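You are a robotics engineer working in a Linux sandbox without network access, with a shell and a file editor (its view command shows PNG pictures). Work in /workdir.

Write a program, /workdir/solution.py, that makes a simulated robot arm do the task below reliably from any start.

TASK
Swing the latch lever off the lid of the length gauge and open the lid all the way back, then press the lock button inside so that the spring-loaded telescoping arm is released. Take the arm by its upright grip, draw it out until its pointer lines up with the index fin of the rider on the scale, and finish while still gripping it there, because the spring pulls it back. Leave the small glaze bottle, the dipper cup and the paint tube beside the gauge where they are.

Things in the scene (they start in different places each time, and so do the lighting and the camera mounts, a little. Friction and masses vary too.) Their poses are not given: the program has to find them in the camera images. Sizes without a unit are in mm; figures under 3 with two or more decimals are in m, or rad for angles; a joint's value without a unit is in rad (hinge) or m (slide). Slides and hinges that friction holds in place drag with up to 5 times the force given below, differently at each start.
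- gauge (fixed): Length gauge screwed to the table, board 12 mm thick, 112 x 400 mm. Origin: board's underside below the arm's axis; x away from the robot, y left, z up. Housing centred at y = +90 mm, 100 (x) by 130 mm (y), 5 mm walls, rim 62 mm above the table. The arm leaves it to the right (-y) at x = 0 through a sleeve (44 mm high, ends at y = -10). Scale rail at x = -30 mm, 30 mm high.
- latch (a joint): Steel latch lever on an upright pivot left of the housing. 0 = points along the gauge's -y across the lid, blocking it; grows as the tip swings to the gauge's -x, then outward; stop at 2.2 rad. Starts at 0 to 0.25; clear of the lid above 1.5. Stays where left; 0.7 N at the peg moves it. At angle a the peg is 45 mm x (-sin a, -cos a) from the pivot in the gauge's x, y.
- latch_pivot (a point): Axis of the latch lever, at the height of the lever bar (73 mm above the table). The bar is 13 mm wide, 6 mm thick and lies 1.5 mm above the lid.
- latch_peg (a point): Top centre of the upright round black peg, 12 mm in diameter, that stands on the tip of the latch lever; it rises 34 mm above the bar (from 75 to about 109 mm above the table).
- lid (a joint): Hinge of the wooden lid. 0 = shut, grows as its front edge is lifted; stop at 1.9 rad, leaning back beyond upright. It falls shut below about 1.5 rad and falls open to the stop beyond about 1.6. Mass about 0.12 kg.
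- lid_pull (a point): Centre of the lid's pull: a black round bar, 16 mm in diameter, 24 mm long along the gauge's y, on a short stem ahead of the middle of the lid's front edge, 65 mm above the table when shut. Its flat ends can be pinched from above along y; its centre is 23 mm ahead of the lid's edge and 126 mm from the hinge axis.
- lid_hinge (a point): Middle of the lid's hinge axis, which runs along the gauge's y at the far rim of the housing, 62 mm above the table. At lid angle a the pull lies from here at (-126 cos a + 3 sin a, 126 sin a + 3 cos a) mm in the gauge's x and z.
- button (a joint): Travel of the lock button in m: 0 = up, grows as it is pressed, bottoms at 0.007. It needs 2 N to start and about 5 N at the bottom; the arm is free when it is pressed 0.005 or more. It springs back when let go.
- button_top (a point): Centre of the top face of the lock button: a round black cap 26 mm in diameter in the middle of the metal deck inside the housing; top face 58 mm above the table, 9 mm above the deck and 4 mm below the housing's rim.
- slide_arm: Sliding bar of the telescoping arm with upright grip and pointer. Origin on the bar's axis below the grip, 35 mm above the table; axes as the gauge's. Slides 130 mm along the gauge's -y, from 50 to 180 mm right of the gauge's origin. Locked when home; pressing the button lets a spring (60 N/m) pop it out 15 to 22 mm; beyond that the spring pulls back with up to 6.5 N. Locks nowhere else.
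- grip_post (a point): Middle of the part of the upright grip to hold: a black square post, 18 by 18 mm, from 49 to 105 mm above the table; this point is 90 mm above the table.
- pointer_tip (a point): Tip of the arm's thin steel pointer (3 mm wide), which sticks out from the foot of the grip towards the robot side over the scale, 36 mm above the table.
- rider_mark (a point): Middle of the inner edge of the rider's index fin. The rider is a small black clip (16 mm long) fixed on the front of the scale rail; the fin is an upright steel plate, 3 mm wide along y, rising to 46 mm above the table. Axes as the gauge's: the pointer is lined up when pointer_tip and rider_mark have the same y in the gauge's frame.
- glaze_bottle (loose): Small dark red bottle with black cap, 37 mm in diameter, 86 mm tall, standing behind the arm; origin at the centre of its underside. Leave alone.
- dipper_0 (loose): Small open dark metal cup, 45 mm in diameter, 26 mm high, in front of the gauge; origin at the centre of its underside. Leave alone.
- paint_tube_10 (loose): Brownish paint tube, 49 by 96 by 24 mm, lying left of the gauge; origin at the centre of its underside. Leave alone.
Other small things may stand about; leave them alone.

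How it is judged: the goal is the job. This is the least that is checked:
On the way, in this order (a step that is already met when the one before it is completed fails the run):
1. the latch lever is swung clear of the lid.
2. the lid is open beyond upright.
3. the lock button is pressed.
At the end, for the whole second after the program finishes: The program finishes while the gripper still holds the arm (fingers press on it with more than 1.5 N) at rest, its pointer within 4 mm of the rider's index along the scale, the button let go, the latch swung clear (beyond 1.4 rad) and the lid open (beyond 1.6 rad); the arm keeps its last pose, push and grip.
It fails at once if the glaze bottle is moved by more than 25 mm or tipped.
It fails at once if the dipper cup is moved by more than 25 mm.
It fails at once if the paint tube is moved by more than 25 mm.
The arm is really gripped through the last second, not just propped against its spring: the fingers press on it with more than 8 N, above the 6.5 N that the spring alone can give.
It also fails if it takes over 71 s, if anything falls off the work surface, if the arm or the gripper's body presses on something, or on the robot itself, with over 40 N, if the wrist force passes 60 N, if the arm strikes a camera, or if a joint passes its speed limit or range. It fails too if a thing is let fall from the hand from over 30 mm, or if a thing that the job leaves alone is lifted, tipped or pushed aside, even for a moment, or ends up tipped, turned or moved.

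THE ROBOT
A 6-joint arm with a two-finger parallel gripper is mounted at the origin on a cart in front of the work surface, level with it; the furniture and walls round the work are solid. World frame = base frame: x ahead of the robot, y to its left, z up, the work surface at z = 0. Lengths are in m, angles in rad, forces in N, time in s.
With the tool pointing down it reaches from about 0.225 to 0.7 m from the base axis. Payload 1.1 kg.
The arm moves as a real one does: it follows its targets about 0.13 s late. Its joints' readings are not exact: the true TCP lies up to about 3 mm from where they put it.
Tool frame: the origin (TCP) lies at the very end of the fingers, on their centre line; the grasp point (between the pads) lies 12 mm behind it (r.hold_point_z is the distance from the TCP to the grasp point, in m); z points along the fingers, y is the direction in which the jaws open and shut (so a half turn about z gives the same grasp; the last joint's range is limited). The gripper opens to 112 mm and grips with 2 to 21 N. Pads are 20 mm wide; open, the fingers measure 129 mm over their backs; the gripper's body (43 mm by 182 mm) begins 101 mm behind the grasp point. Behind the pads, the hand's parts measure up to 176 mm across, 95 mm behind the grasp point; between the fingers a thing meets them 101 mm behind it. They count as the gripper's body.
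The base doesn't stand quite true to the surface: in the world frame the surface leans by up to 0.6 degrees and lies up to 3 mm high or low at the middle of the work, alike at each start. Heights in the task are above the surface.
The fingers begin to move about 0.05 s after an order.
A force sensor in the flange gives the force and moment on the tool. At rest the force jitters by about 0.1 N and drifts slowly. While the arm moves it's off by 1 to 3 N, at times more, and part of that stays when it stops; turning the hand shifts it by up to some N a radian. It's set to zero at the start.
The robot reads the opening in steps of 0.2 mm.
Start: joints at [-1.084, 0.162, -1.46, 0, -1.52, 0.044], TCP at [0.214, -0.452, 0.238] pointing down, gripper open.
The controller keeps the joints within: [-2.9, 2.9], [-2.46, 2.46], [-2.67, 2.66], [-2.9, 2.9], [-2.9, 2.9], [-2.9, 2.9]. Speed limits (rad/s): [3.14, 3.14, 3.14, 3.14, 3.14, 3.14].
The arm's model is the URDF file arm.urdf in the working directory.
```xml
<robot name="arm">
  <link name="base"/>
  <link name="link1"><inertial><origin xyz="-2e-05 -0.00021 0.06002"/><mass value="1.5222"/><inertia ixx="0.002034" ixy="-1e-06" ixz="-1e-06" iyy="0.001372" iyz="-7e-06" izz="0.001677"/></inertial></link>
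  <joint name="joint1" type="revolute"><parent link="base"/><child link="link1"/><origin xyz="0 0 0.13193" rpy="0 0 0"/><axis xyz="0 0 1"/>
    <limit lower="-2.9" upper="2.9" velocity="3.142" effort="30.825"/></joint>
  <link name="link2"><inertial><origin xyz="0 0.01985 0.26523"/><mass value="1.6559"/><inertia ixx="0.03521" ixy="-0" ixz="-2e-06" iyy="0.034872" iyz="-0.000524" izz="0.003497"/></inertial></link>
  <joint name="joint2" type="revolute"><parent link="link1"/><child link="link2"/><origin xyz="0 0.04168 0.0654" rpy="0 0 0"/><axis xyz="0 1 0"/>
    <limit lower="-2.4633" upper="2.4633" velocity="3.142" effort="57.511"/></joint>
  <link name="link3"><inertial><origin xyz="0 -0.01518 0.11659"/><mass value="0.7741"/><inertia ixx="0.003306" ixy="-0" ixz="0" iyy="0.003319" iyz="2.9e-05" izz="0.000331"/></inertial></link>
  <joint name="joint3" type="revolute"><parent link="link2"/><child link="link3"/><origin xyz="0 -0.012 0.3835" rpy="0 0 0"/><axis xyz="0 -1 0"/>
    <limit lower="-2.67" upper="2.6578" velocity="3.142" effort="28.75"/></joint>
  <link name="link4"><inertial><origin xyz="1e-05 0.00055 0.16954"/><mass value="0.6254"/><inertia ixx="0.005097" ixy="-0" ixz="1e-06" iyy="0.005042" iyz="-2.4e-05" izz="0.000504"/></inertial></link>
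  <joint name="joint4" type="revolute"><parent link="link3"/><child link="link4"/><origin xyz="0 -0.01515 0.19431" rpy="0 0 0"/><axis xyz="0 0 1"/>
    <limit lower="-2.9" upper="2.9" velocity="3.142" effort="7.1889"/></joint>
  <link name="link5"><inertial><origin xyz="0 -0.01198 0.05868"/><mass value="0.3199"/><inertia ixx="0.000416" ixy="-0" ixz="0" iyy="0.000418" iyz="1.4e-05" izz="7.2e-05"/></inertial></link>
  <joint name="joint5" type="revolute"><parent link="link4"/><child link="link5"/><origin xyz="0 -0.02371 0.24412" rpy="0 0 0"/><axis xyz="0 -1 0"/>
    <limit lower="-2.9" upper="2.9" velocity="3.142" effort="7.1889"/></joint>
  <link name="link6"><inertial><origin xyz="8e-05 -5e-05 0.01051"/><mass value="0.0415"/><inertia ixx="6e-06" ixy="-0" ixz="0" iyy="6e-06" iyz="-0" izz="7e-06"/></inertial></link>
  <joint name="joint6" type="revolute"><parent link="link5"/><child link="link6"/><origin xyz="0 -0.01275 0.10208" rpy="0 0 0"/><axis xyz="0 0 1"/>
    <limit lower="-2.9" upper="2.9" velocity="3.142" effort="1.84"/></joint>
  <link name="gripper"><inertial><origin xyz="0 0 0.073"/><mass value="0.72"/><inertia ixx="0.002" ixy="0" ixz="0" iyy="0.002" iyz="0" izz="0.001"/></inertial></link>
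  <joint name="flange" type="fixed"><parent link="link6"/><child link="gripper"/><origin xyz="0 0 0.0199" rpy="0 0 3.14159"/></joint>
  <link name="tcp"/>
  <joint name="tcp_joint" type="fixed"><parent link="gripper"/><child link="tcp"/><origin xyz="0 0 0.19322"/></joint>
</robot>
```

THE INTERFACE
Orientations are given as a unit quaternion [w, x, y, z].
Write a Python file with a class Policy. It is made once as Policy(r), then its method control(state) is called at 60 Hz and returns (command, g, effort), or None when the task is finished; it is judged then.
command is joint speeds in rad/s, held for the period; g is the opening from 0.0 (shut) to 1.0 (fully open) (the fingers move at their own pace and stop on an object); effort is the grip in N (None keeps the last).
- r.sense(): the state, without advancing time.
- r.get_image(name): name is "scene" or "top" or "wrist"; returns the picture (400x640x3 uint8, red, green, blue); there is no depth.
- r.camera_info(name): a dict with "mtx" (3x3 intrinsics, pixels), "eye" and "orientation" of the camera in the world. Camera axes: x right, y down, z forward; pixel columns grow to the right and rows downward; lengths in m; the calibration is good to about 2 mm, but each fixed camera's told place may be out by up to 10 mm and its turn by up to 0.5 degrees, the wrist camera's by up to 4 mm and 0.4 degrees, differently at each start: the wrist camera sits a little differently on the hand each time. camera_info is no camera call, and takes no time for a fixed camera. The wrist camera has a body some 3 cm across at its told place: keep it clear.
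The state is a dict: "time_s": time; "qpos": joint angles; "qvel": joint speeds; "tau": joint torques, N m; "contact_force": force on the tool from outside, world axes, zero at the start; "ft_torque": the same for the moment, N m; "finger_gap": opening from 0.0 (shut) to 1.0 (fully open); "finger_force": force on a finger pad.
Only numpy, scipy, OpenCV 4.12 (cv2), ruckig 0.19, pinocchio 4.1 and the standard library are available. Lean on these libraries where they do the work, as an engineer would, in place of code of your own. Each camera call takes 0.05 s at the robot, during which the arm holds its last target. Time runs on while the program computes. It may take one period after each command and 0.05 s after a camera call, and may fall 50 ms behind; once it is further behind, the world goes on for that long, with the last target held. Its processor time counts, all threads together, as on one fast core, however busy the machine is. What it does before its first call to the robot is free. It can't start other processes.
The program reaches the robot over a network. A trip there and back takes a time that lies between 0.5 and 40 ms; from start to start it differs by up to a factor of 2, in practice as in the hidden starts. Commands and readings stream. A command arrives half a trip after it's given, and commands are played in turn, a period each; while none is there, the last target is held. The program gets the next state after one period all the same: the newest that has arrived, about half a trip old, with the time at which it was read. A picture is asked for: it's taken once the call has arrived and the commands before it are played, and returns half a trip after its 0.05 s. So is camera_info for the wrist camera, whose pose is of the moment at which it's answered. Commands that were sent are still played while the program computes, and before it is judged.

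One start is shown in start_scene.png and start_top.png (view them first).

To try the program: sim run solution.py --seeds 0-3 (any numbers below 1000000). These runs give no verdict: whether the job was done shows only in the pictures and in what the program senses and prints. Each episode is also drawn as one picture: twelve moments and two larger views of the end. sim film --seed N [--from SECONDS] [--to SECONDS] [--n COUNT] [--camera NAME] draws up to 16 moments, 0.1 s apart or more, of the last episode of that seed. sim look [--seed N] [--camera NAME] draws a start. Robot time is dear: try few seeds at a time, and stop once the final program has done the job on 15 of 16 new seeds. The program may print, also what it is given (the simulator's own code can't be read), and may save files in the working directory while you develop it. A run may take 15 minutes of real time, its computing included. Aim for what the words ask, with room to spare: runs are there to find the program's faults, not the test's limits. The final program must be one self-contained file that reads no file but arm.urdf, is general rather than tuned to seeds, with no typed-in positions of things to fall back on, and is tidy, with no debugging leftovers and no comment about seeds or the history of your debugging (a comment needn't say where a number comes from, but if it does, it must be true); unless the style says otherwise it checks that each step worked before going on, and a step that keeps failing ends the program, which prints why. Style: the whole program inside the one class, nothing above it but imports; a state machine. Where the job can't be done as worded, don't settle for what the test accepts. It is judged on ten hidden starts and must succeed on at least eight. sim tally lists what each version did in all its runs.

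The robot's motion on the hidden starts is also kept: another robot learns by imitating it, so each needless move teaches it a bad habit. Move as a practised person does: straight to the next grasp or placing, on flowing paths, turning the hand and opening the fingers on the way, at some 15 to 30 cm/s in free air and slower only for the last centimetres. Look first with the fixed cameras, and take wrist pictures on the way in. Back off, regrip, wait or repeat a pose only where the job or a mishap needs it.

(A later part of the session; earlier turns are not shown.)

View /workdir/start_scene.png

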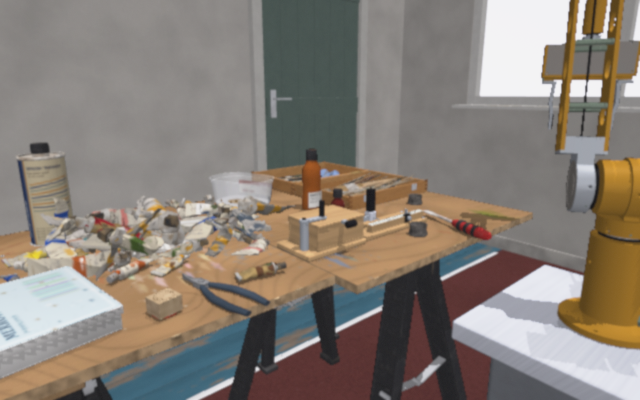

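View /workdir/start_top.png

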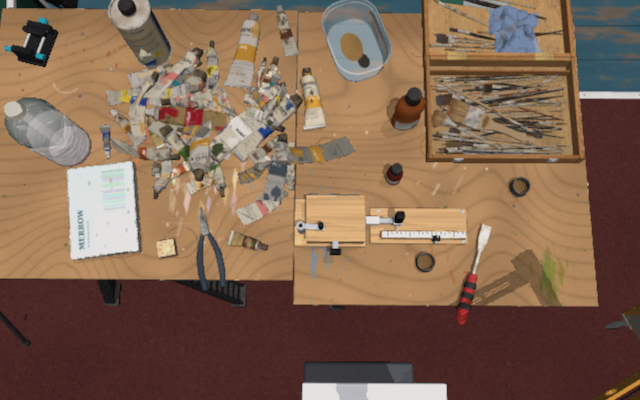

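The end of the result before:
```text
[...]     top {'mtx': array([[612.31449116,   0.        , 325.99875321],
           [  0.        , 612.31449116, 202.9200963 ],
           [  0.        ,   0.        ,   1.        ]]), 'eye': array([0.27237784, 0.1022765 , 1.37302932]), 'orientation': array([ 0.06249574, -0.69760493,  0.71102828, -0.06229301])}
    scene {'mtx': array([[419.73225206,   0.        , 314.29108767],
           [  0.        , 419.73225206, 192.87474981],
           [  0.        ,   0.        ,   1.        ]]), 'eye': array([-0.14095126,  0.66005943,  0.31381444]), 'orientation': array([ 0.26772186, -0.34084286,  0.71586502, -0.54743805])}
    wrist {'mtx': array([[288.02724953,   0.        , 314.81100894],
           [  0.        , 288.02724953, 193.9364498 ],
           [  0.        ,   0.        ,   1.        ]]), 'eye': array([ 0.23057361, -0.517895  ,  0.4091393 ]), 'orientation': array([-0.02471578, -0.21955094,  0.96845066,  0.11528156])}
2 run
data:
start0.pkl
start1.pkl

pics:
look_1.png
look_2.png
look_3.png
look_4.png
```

```bash
cd /workdir; for s in 2 3 4 5 6 7 8 9 10 11 12 13; do sim look --seed $s --camera top; done >/dev/null; ls pics; cat > dev/common.py <<'E'
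import numpy as np, cv2, pickle, pinocchio as pin
from scipy.spatial.transform import Rotation as Rot
M=pin.buildModelFromUrdf('/workdir/arm.urdf'); D=M.createData(); F=M.getFrameId('tcp')
def fk(q):
    pin.framesForwardKinematics(M,D,np.array(q)); return D.oMf[F].homogeneous.copy()
def camT(i):
    T=np.eye(4); T[:3,:3]=Rot.from_quat(i['orientation'],scalar_first=True).as_matrix(); T[:3,3]=i['eye']; return T
def back(i,uv,z):
    T=camT(i); d=T[:3,:3]@np.linalg.solve(i['mtx'],[*uv,1]); return T[:3,3]+d*(z-T[2,3])/d[2]
def proj(i,P):
    T=camT(i); c=(np.atleast_2d(P)-T[:3,3])@T[:3,:3]; u=c@i['mtx'].T; return u[:,:2]/u[:,2:]
np.set_printoptions(precision=4,suppress=True,linewidth=150)
E
cat > dev/a.py <<'E'
from common import *
d=pickle.load(open('data/start0.pkl','rb'))
T=fk(d['q']);print(T); print(np.linalg.inv(T)@camT(d['wrist'][1]))
ims=[cv2.imread(f'pics/look_{k}.png')[130:310,250:530] for k in range(5,17)]
cv2.imwrite('pics/m.png',cv2.resize(np.vstack([np.hstack(ims[i:i+3]) for i in range(0,12,3)]),None,fx=1.8,fy=1.8,interpolation=cv2.INTER_CUBIC))
im=d['top'][0][...,::-1]
cv2.imwrite('pics/t.png',cv2.resize(im[150:300,270:510],None,fx=6,fy=6,interpolation=cv2.INTER_CUBIC))
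for uv in [(290,225),(480,225)]: print(back(d['top'][1],uv,0))
E
python dev/a.py
```

View /workdir/pics/m.png

View /workdir/pics/t.png

```text
look_1.png
look_10.png
look_11.png
look_12.png
look_13.png
look_14.png
look_15.png
look_16.png
look_2.png
look_3.png
look_4.png
look_5.png
look_6.png
look_7.png
look_8.png
look_9.png
[[ 0.4305 -0.9026  0.0008  0.2155]
 [-0.9026 -0.4305  0.0047 -0.4496]
 [-0.0039 -0.0027 -1.      0.2355]
 [ 0.      0.      0.      1.    ]]
[[ 0.0005 -0.9731 -0.2303  0.0674]
 [ 1.      0.0005  0.0001  0.0153]
 [ 0.     -0.2303  0.9731 -0.174 ]
 [ 0.      0.      0.      1.    ]]
[0.4684 0.1828 0.    ]
[ 0.4601 -0.247   0.    ]
```

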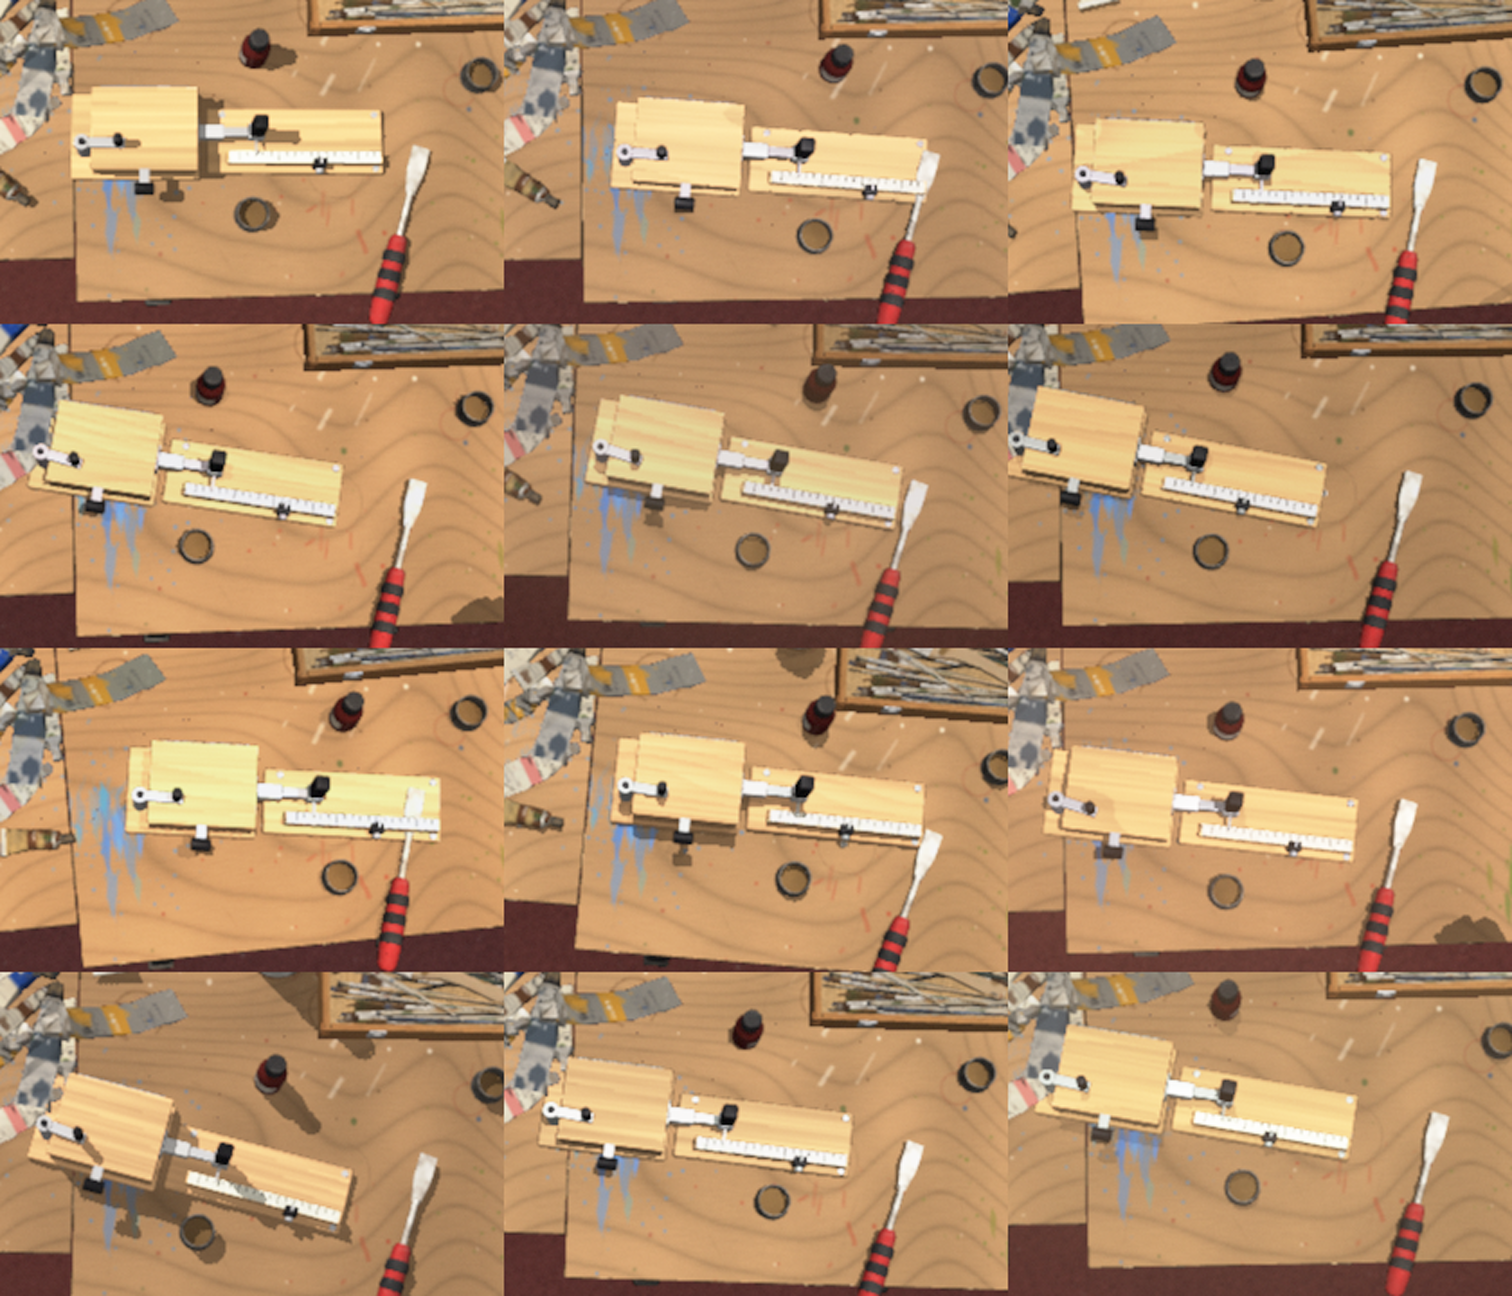

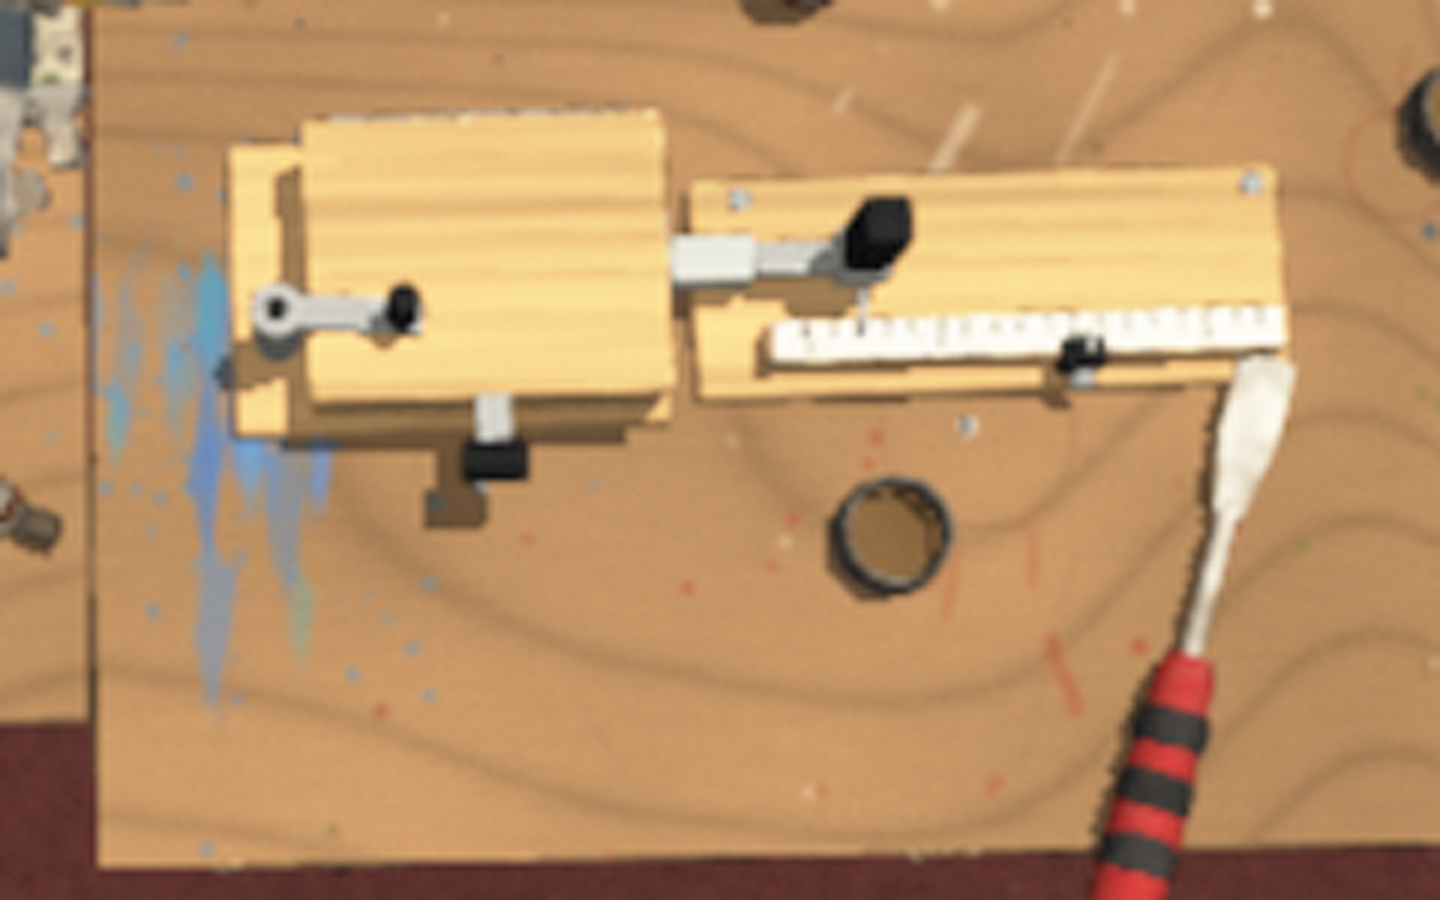

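```bash
cd /workdir; cat > dev/b.py <<'E'
from common import *
d=pickle.load(open('data/start0.pkl','rb')); i=d['top'][1]
for n,uv,z in [('sleeve',(755,258),.044),('pull',(495,460),.07),('pivot',(276,308),.078),('peg',(402,297),.109),('post',(887,215),.105),('r0',(772,343),.03),('r1',(1283,325),.03),('rider',(1082,352),.035)]:
    print(n,back(i,(270+(uv[0]+.5)/6-.5,150+(uv[1]+.5)/6-.5),z))
E
python dev/b.py
cat > dev/explore.py <<'E'
import numpy as np, cv2, pickle, pinocchio as pin
class Policy:
    def __init__(s, r):
        s.r=r; s.M=pin.buildModelFromUrdf('arm.urdf'); s.D=s.M.createData(); s.F=s.M.getFrameId('tcp')
        s.g=s.run(); s.q=None; s.grip=1.0; s.log=[]; s.shots=[]
    def ik(s,p):
        R=pin.rpy.rpyToMatrix(np.pi,0,p[3]); q=s.q.copy()
        for _ in range(3):
            J=pin.computeFrameJacobian(s.M,s.D,q,s.F,pin.LOCAL_WORLD_ALIGNED); pin.framesForwardKinematics(s.M,s.D,q); T=s.D.oMf[s.F]
            q+=np.linalg.solve(J,np.r_[p[:3]-T.translation,pin.log3(R@T.rotation.T)])
        return q
    def shot(s,tag):
        a=s.r.sense(); im=s.r.get_image('wrist'); b=s.r.sense(); i=s.r.camera_info('wrist'); c=s.r.sense()
        s.shots.append(dict(tag=tag,im=im,info=i,a=a,b=b,c=c)); print(tag,a['time_s'],b['time_s'],c['time_s'])
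    def go(s,p,T,shots=(),wait=30):
        p0=s.p.copy(); n=int(T*60)
        for k in range(1,n+1):
            u=k/n; s.p=p0+(np.array(p)-p0)*u**3*(10-15*u+6*u*u); yield
            if k in shots: s.shot('moving')
        for k in range(wait): yield
    def run(s):
        s.shot('start')
        yield from s.go([.43,-.1,.2,0],2.5); s.shot('a')
        yield from s.go([.43,.1,.2,0],1.3,shots=(40,)); s.shot('b')
        yield from s.go([.45,.1,.14,0],.8); s.shot('c')
        s.grip=.4
        yield from s.go([.46,.1,.15,1.2],1.2); s.shot('d')
        yield from s.go([.47,-.08,.15,0],1.6); s.shot('e')
        s.grip=18/112
        yield from s.go([.47,-.15,.125,-1.57],1.5); s.shot('f')
        s.grip=0
        yield from s.go([.47,-.02,.15,-1.57],1.); s.shot('g')
    def control(s, st):
        if s.q is None:
            s.q=st['qpos'].copy(); pin.framesForwardKinematics(s.M,s.D,s.q); T=s.D.oMf[s.F]
            s.p=np.r_[T.translation,np.arctan2(T.rotation[1,0],T.rotation[0,0])]
        try: next(s.g)
        except StopIteration:
            pickle.dump((s.shots,s.log),open('/workdir/data/explore.pkl','wb')); return None
        q=s.ik(s.p); v=(q-s.q)*60; s.q=q; s.log.append((st,q,s.p.copy()))
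        return v,s.grip,10
E
sim run dev/explore.py --seeds 0
cat > dev/c.py <<'E'
from common import *
sh,log=pickle.load(open('data/explore.pkl','rb'))
ims=[s['im'][...,::-1] for s in sh]
cv2.imwrite('pics/m.png',np.vstack([np.hstack(ims[i:i+3]) for i in range(0,9,3)]))
for s in sh: print(s['tag'],(np.linalg.inv(fk(s['c']['qpos']))@camT(s['info']))[:3].ravel(), s['c']['finger_gap'])
for st,q,p in log[::20]: print(round(st['time_s'],3),(fk(st['qpos'])[:3,3]-p[:3])*1000,st['contact_force'],round(st['finger_gap'],3))
E
python dev/c.py
```

View /workdir/pics/m.png

```text
sleeve [ 0.53   -0.0535  0.044 ]
pull [0.4531 0.0454 0.07  ]
pivot [0.5084 0.1228 0.078 ]
peg [0.5058 0.0781 0.109 ]
post [ 0.5327 -0.0934  0.105 ]
r0 [ 0.5004 -0.0602  0.03  ]
r1 [ 0.5036 -0.25    0.03  ]
rider [ 0.494  -0.1739  0.035 ]
seed 0: ran (15.43 s)
  peaks (forces smoothed over 0.04 s; joint_speed as a share of its limit): {'wrist_N': 2.38, 'joint_speed': 0.58}
  printed:
    start 0.0 0.0583 0.075
    a 3.075 3.1417 3.15
    moving 3.8167 3.8833 3.9
    b 5.0333 5.1 5.1167
    c 6.4167 6.4833 6.5
    d 8.2 8.2667 8.2833
    e 10.3833 10.45 10.4667
    f 12.4667 12.5333 12.55
    g 14.05 14.1167 14.125
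seed 0 drawn, picture: /workdir/pics/film_3_0.png
1 run
start [ 0.0005 -0.9731 -0.2304  0.0674  1.      0.0005  0.0001  0.0153  0.     -0.2304  0.9731 -0.174 ] 0.9996594982078852
a [ 0.0005 -0.9731 -0.2304  0.0674  1.      0.0005  0.0001  0.0153  0.     -0.2304  0.9731 -0.174 ] 0.9996594982078852
moving [ 0.0005 -0.9731 -0.2304  0.0674  1.      0.0005  0.0001  0.0153  0.     -0.2304  0.9731 -0.174 ] 0.9996594982078852
b [ 0.0005 -0.9731 -0.2304  0.0674  1.      0.0005  0.0001  0.0153  0.     -0.2304  0.9731 -0.174 ] 0.9996594982078852
c [ 0.0005 -0.9731 -0.2304  0.0674  1.      0.0005  0.0001  0.0153  0.     -0.2304  0.9731 -0.174 ] 0.9996594982078852
d [ 0.0005 -0.9731 -0.2304  0.0674  1.      0.0005  0.0001  0.0153  0.0001 -0.2304  0.9731 -0.174 ] 0.3989964157706093
e [ 0.0005 -0.9731 -0.2304  0.0674  1.      0.0005  0.0001  0.0153  0.0001 -0.2304  0.9731 -0.174 ] 0.3989964157706093
f [ 0.0005 -0.9731 -0.2304  0.0674  1.      0.0005  0.0001  0.0153  0.     -0.2304  0.9731 -0.174 ] 0.16046594982078852
g [ 0.0005 -0.9731 -0.2303  0.0674  1.      0.0005  0.0001  0.0153  0.0001 -0.2303  0.9731 -0.174 ] 0.004336917562724014
0.0 [-0.0006 -0.001   0.0001] [0. 0. 0.] 1.0
0.408 [-4.9004 -8.0615  3.4158] [-0.526  -0.494  -0.1185] 1.0
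0.742 [-14.4472 -23.2869   5.149 ] [-1.717  -0.6797 -0.3118] 1.0
1.075 [-21.3376 -36.6367   6.7534] [-2.3271  0.2     0.0338] 1.0
1.408 [-23.8746 -41.8198   7.4514] [-3.5183  0.2433 -0.5252] 1.0
1.742 [-20.1912 -34.0553   7.3115] [-4.6011 -0.9922 -0.1077] 1.0
2.075 [-13.7604 -19.1701   4.6055] [-5.9497 -2.0657 -0.3732] 1.0
2.408 [-2.8344 -5.7214  3.4059] [-6.1218 -2.4314 -0.5039] 1.0
2.742 [ 0.9306 -2.3499  2.9165] [-6.4261 -2.7487 -0.3701] 1.0
3.075 [ 0.8024 -2.3357  2.9547] [-6.2222 -2.6371 -0.3098] 1.0
3.483 [  1.6894 -22.4647   3.2099] [-6.4067 -2.425  -0.177 ] 1.0
3.817 [  2.8457 -45.0247   3.5932] [-5.1916 -2.9535 -0.1597] 1.0
4.233 [  0.4737 -29.1164   2.8411] [-6.1537 -3.1211  0.0664] 1.0
4.567 [ 1.8707 -2.4559  2.9435] [-6.0217 -2.5294 -0.2291] 1.0
4.9 [ 2.0128 -1.2691  2.9531] [-6.287 -2.664 -0.241] 1.0
5.317 [-0.7513 -1.3757 10.1039] [-6.3522 -2.7291 -0.1826] 1.0
5.65 [-3.805  -1.2933 22.7758] [-6.7829 -2.256   0.7419] 1.0
5.983 [ 2.7046 -1.6436  4.0806] [-6.3554 -2.2756  0.2852] 1.0
6.317 [ 2.5826 -1.9121  3.1445] [-6.2195 -2.2624  0.1057] 1.0
6.733 [ 1.4002 -1.9142  2.1733] [-6.0983 -2.2931  0.369 ] 0.85
7.067 [-2.8499 -1.9013 -1.839 ] [-7.3765 -4.0292  0.3039] 0.451
7.4 [-2.292  -0.8105 -1.3887] [-7.567  -7.5688  0.3312] 0.399
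7.733 [ 0.7444 -0.2358  0.2049] [-6.692  -8.8562 -0.392 ] 0.399
8.067 [ 1.9444 -1.1428  2.3179] [-6.6521 -9.0849 -0.3292] 0.399
8.483 [2.1983 1.6773 2.8185] [-6.6005 -9.0744 -0.1425] 0.399
8.817 [ 3.0373 20.0561  3.3815] [-7.0517 -7.434  -0.901 ] 0.399
9.15 [ 2.4899 29.9709  3.428 ] [-6.913  -5.7745  0.2497] 0.399
9.483 [-1.3594 17.9162  2.9697] [-7.1131 -3.3372  0.3655] 0.399
9.817 [ 0.0892 -0.7546  2.9814] [-6.0277 -2.1711 -0.2213] 0.399
10.15 [ 1.1769 -2.9116  2.9406] [-6.3215 -1.9777  0.0392] 0.399
10.567 [ 1.3427 -1.5439  3.0199] [-6.4685 -2.4595  0.0338] 0.386
10.9 [1.581  7.2966 5.5428] [-5.419  -1.5538 -0.0178] 0.163
11.233 [ 1.5868 13.1358  7.5686] [-3.8401  1.0251  0.2051] 0.16
11.567 [1.482  9.7797 6.351 ] [-0.0692  0.6421 -0.099 ] 0.16
11.9 [ 0.7734 -0.4803  3.413 ] [ 2.7757 -0.645  -0.0894] 0.16
12.233 [ 1.2421 -2.3643  2.8764] [ 2.4592 -0.4    -0.0031] 0.16
12.65 [ 1.6893 -3.2438  2.5613] [ 2.5241 -0.6533  0.1364] 0.147
12.983 [  3.7508 -34.8749  -2.7471] [ 2.4277 -2.242   0.1077] 0.004
13.317 [  3.3202 -27.3369  -1.5252] [ 2.584  -1.904   0.0042] 0.004
13.65 [ 2.3839 -2.032   2.917 ] [ 2.393  -1.3355 -0.3393] 0.004
13.983 [ 1.8724 -1.7523  2.9029] [ 2.588  -1.3814  0.0126] 0.004
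```

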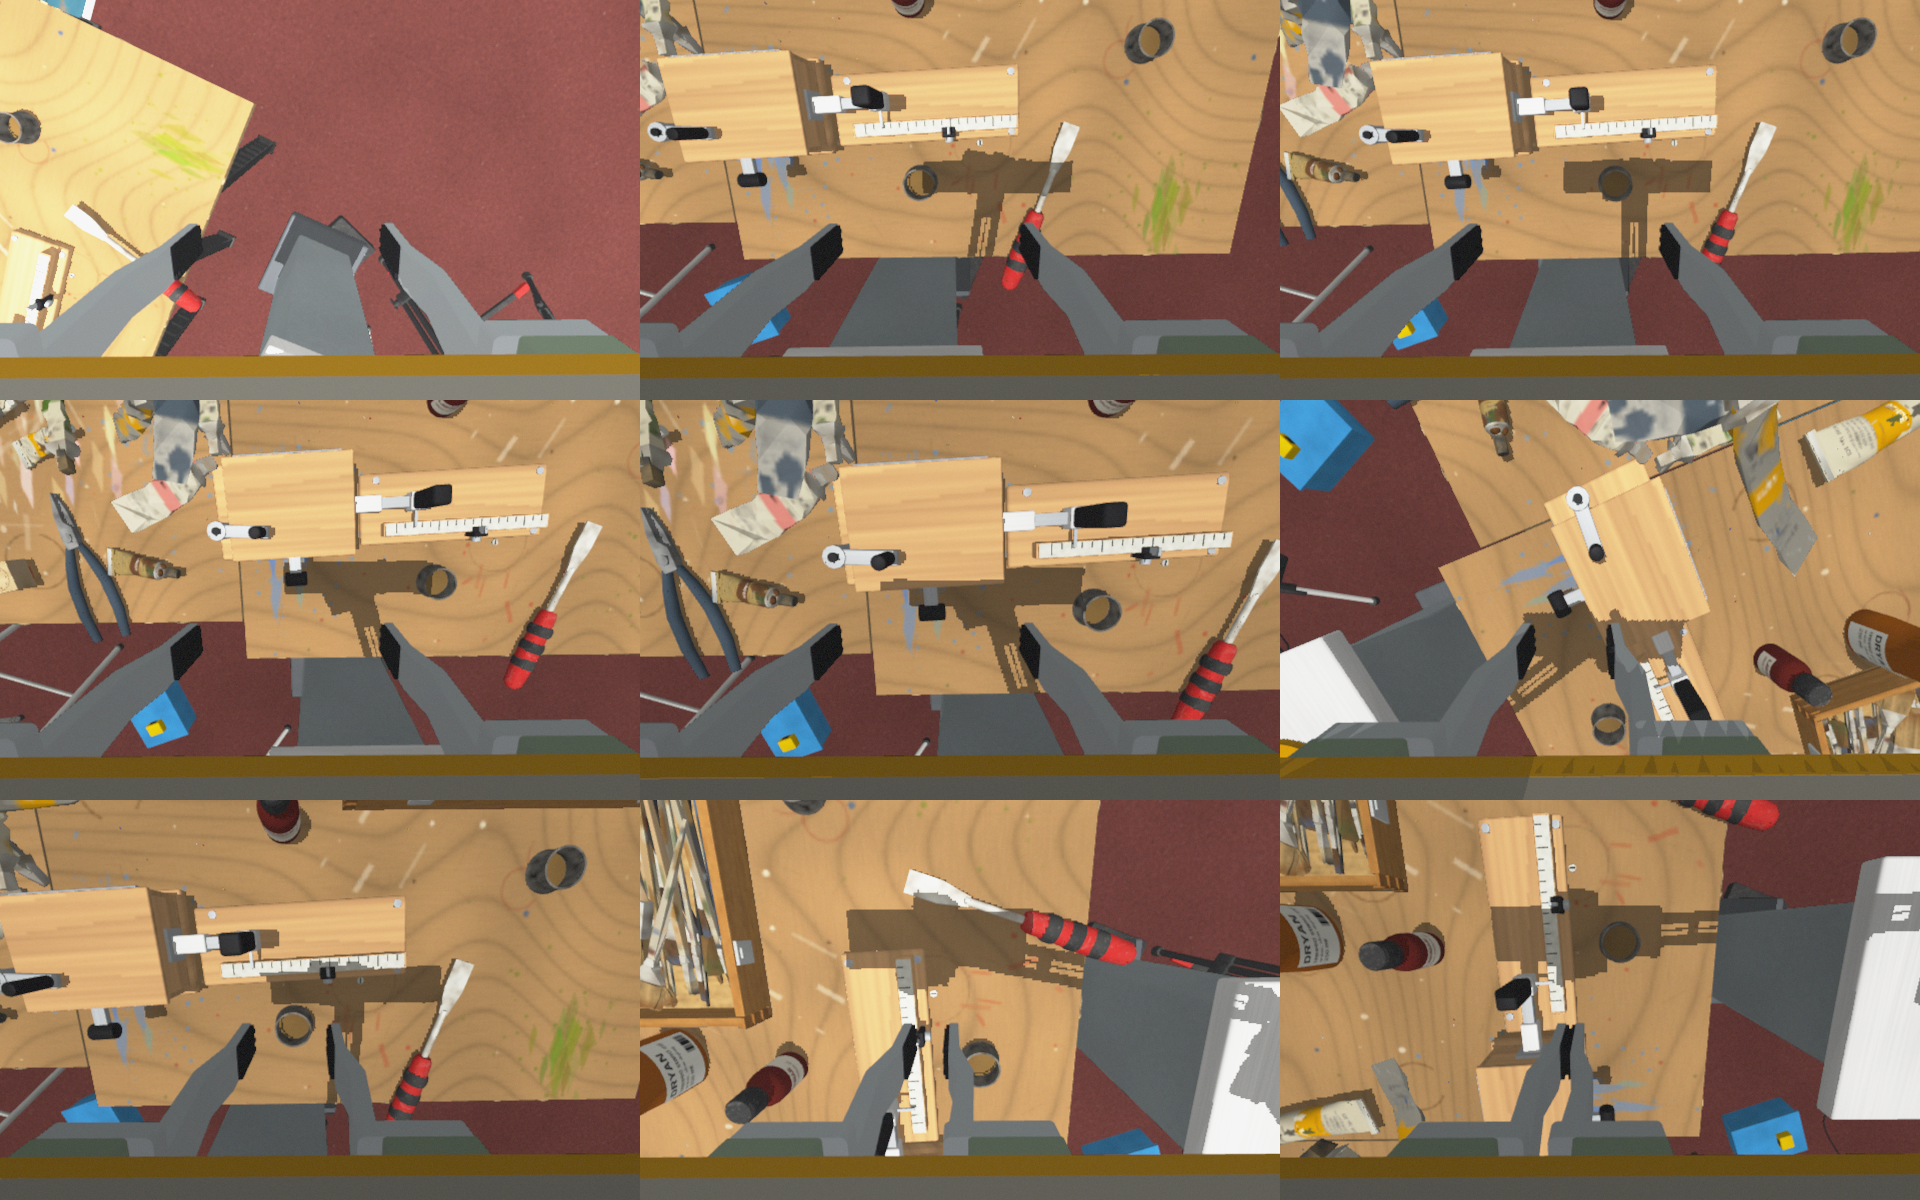

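```bash
cd /workdir; cat > dev/c.py <<'E'
from common import *
sh,log=pickle.load(open('data/explore.pkl','rb'))
t=np.array([l[0]['time_s'] for l in log]); qm=np.array([l[0]['qpos'] for l in log]); qc=np.array([l[1] for l in log])
for k in range(0,len(t),12): print(round(t[k],2),(qm[k]-qc[max(k-9,0)])*1000, log[k][0]['qvel'].round(2))
def crop(k,x0,y0,w,h,f): return cv2.resize(sh[k]['im'][y0:y0+h,x0:x0+w,::-1],None,fx=f,fy=f,interpolation=cv2.INTER_CUBIC)
cv2.imwrite('pics/m.png',np.vstack([crop(4,170,40,440,200,4),crop(6,0,70,440,190,4)]))
cv2.imwrite('pics/t.png',np.vstack([np.hstack([crop(0,150,210,80,90,8),crop(0,360,210,80,90,8)]),np.hstack([crop(7,240,200,80,90,8),crop(8,230,80,80,90,8)])]))
E
python dev/c.py
```

View /workdir/pics/m.png

View /workdir/pics/t.png

```text
0.0 [-1.8272  3.2232  3.9051  2.8882 -4.4628 -1.9783] [ 0. -0. -0. -0. -0. -0.]
0.28 [-1.4627  0.2999  3.9958 -0.4378 -2.6624 -0.9287] [ 0.   -0.02  0.   -0.02  0.   -0.  ]
0.48 [-5.3958 -0.9887  5.381  -2.0643 -1.8511 -0.1264] [ 0.03 -0.06 -0.08 -0.    0.02 -0.05]
0.68 [-3.6061 -1.1339  5.2329 -2.9304 -2.2536  1.3014] [ 0.22 -0.15 -0.19 -0.    0.04 -0.11]
0.88 [-1.1963 -0.9116  5.7832 -2.9303 -2.6159  0.7476] [ 0.37 -0.22 -0.28  0.    0.05 -0.15]
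1.08 [-0.9242 -0.2178  6.9417 -2.9142 -2.8618  1.4421] [ 0.52 -0.25 -0.3  -0.    0.06 -0.17]
1.27 [-1.5783  0.4318  7.9805 -2.8754 -2.9852  1.8885] [ 0.65 -0.2  -0.26 -0.    0.05 -0.15]
1.48 [-2.527   0.6604  8.4105 -2.8724 -4.8298  1.7992] [ 0.72 -0.11 -0.16  0.    0.04 -0.12]
1.68 [ 1.16    0.2178  8.078  -2.6571 -7.9068  0.3818] [ 0.67  0.   -0.05 -0.02  0.06 -0.16]
1.88 [ 0.0781 -4.5155  5.7222 -2.7172 -7.1961 -4.5483] [ 0.57  0.08 -0.    0.    0.06 -0.11]
2.08 [ 0.0841 -5.8499  0.1873 -2.7287 -6.4844 -5.4333] [ 0.4   0.1   0.06  0.    0.04 -0.08]
2.28 [ 0.1749 -5.7261  0.4068 -2.7275 -3.1113 -3.5967] [ 0.21  0.09  0.08 -0.    0.02 -0.04]
2.48 [-1.9856 -2.7291  3.8656 -2.7666 -3.0595 -1.2558] [ 0.06  0.04  0.04 -0.    0.01 -0.02]
2.68 [-2.8753 -0.6988  5.7924 -2.8163 -2.9982 -0.5855] [ 0.    0.01  0.01  0.    0.   -0.  ]
2.88 [-2.8682 -0.0652  6.4565 -2.7993 -3.0418 -0.5813] [ 0.  0.  0. -0. -0.  0.]
3.08 [-2.8834  0.0045  6.5778 -2.8119 -3.9283 -0.5842] [-0.   -0.    0.    0.   -0.01 -0.  ]
3.35 [-2.2263  0.1633  6.7405 -2.8119 -4.8693  1.152 ] [ 0.02 -0.   -0.    0.   -0.    0.04]
3.55 [-2.7667  2.4058 10.1997 -3.7878 -0.1579  9.8247] [ 0.3  -0.06 -0.06 -0.    0.08  0.24]
3.75 [-2.1274  3.0217 10.869  -3.7574 -3.3394  7.2086] [ 0.56 -0.07 -0.07 -0.   -0.01  0.56]
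4.03 [ 8.5404  2.7958 10.7567 -8.7807 -3.8832 18.1635] [ 0.44 -0.01  0.01  0.08 -0.02  0.37]
4.23 [-1.9432 -1.2743  5.0388 -2.8349 -5.4484 -1.1503] [ 0.48  0.07  0.07 -0.    0.    0.45]
4.43 [-2.9366 -2.8863  3.3677 -2.8061  0.0376 -4.0279] [ 0.22  0.05  0.06 -0.    0.05  0.22]
4.63 [-2.2442 -1.4666  5.0323 -2.9097 -1.3352 -1.559 ] [ 0.01  0.01  0.02 -0.   -0.01  0.03]
4.83 [-1.9484 -0.311   6.2135 -2.9378 -2.331   0.2103] [-0. -0.  0. -0. -0.  0.]
5.03 [-1.9633 -0.0318  6.5129 -2.938  -2.7828  0.2093] [-0.  0.  0.  0. -0.  0.]
5.32 [-1.9573  0.7185  6.9556 -2.9464 -4.3633  0.2716] [-0.01  0.03  0.    0.   -0.02 -0.  ]
5.52 [-2.241   1.2969 10.2695 -2.954  -1.4138  0.2332] [-0.02  0.14 -0.11  0.    0.23 -0.02]
5.72 [-2.3098  0.1451  8.4372 -2.9304 -5.3737  0.3338] [-0.03  0.19 -0.11  0.    0.29 -0.03]
5.92 [-2.6704 -1.3185  7.6458 -2.9491 -2.1824  0.3969] [-0.01  0.07 -0.02 -0.    0.06 -0.01]
6.12 [-3.5547 -0.3412  7.0612 -2.9664 -1.92    0.0829] [ 0.  0.  0.  0.  0. -0.]
6.32 [-3.5204 -0.3203  6.8611 -2.9611 -3.0972  0.0156] [ 0.    0.   -0.    0.   -0.01  0.  ]
6.6 [-3.5202 -0.0968  6.6933 -2.9577 -4.9856 -0.1713] [-0.    0.   -0.    0.    0.   -0.01]
6.8 [-2.9932  0.186   5.7803 -2.9666 -3.8812 -8.5641] [ 0.    0.01 -0.    0.    0.   -0.47]
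7.0 [-2.1517  0.2919  1.2797 -2.9588 -4.9979 -9.1391] [ 0.    0.02  0.04  0.   -0.05 -1.32]
7.2 [-0.6039  0.1161  0.6119 -2.9566 -4.5039  1.9498] [-0.    0.03  0.07  0.   -0.04 -1.8 ]
7.4 [ 0.628  -0.0858  0.2281 -2.9749 -3.1491  8.7047] [-0.01  0.02  0.06 -0.   -0.02 -1.56]
7.6 [ 1.0129 -0.1515  0.1026 -2.9652  1.1325 13.1747] [-0.    0.01  0.03 -0.    0.01 -0.74]
7.8 [ 0.7568  0.0512  1.0983 -2.949   0.3791  4.4991] [-0.01  0.    0.02  0.   -0.02 -0.09]
8.0 [-1.0076  0.0573  4.6059 -2.9503 -1.7927 -1.0036] [-0.01  0.    0.01  0.   -0.   -0.  ]
8.2 [-2.1837  0.0514  6.0333 -2.9624 -2.4654 -1.0012] [-0.01  0.    0.   -0.   -0.   -0.  ]
8.48 [-3.1222  0.1042  6.5109 -2.9282 -2.7969  0.9188] [-0.02  0.    0.    0.    0.    0.05]
8.68 [-4.1944  2.436   9.1544 -2.7191 -2.9798  4.713 ] [-0.14 -0.01 -0.01 -0.    0.01  0.31]
8.88 [-3.9211  3.6181 11.7715 -2.7697 -3.1943  4.1372] [-0.3  -0.03 -0.04  0.   -0.    0.64]
9.08 [-2.7164  4.1771 12.4282 -2.7844 -3.3015  0.9698] [-0.42 -0.01 -0.01 -0.    0.    0.88]
9.28 [-1.3304  1.8358  9.8599 -2.8364 -3.0408 -2.1797] [-0.44  0.    0.    0.    0.    0.94]
9.48 [-4.881  -0.7844  5.8957 -2.837  -7.974   0.7321] [-0.41  0.06  0.06 -0.   -0.02  0.74]
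9.68 [-5.2229 -1.5252  5.1076 -2.8823 -6.8817 -0.3176] [-0.2   0.04  0.05 -0.    0.01  0.42]
9.88 [-5.1801 -1.3183  5.3334 -2.8913 -4.2239 -0.7895] [-0.03  0.01  0.02  0.   -0.    0.09]
10.08 [-4.2051 -0.4107  6.2566 -2.824  -3.8312  1.243 ] [ 0.  0.  0. -0.  0. -0.]
10.28 [-3.3842 -0.0908  6.5211 -2.8297 -3.3761  1.2294] [ 0.  0.  0. -0. -0.  0.]
10.57 [-1.6651 -0.0125  6.6177 -2.8275 -3.9619  0.6575] [ 0.01  0.   -0.   -0.   -0.   -0.  ]
10.77 [ 1.7415  0.1732  6.6548 -2.8255 -4.8743  1.6668] [0.01 0.01 0.   0.   0.02 0.24]
10.97 [ 1.9684  0.2391  7.1075 -2.6796 -4.5603  3.6751] [-0.1   0.03 -0.   -0.    0.04  0.96]
11.17 [ 2.4221  0.1757  7.1745 -2.6941 -4.7556 -1.278 ] [-0.16  0.06  0.    0.    0.06  1.54]
11.37 [ 3.0079  0.0065  6.7782 -2.7193 -5.0784 -9.4709] [-0.17  0.08  0.01 -0.    0.06  1.74]
11.57 [  3.1078  -0.274    6.5791  -2.7152  -5.2842 -10.0458] [-0.15  0.07  0.02 -0.    0.05  1.51]
11.77 [ -1.6521  -0.3979   6.408   -2.9975  -5.3649 -13.4061] [-0.11  0.04  0.01 -0.02  0.03  0.85]
11.97 [-1.8524 -0.2776  6.4278 -2.7182 -5.1348 -9.5957] [-0.02  0.01  0.    0.    0.01  0.23]
12.17 [-2.3118 -0.0201  6.625  -2.7186 -3.771  -0.9481] [ 0.   -0.    0.    0.    0.    0.02]
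12.37 [-2.0088 -0.0313  6.643  -2.7249 -3.2769  0.1217] [ 0. -0. -0. -0.  0.  0.]
12.65 [-0.4205 -0.0349  6.6401 -2.7323 -3.0523  0.1282] [ 0.01 -0.    0.    0.   -0.    0.  ]
12.85 [-3.728   2.2248  9.0274 -3.5394 -1.6758  3.7574] [ 0.16 -0.07 -0.02  0.02  0.01  0.16]
13.05 [-2.8231  2.192  10.0908 -3.3298 -1.8803  3.2554] [ 0.42 -0.15 -0.08  0.   -0.1   0.41]
13.25 [-5.0825  3.2623 11.1245 -3.259  -3.0195 -1.4966] [ 0.5  -0.12 -0.03  0.   -0.09  0.47]
13.45 [-2.8699  2.6874  9.7457 -2.3698 -3.2797 -7.4394] [ 0.26 -0.04 -0.   -0.01 -0.05  0.26]
13.65 [-2.578   1.2188  8.0322 -2.5529 -3.0396 -3.5004] [ 0.02 -0.01 -0.   -0.   -0.    0.04]
13.85 [-2.078   0.415   7.1858 -2.5894 -3.2283 -0.4406] [ 0.   -0.   -0.01  0.   -0.    0.01]
```

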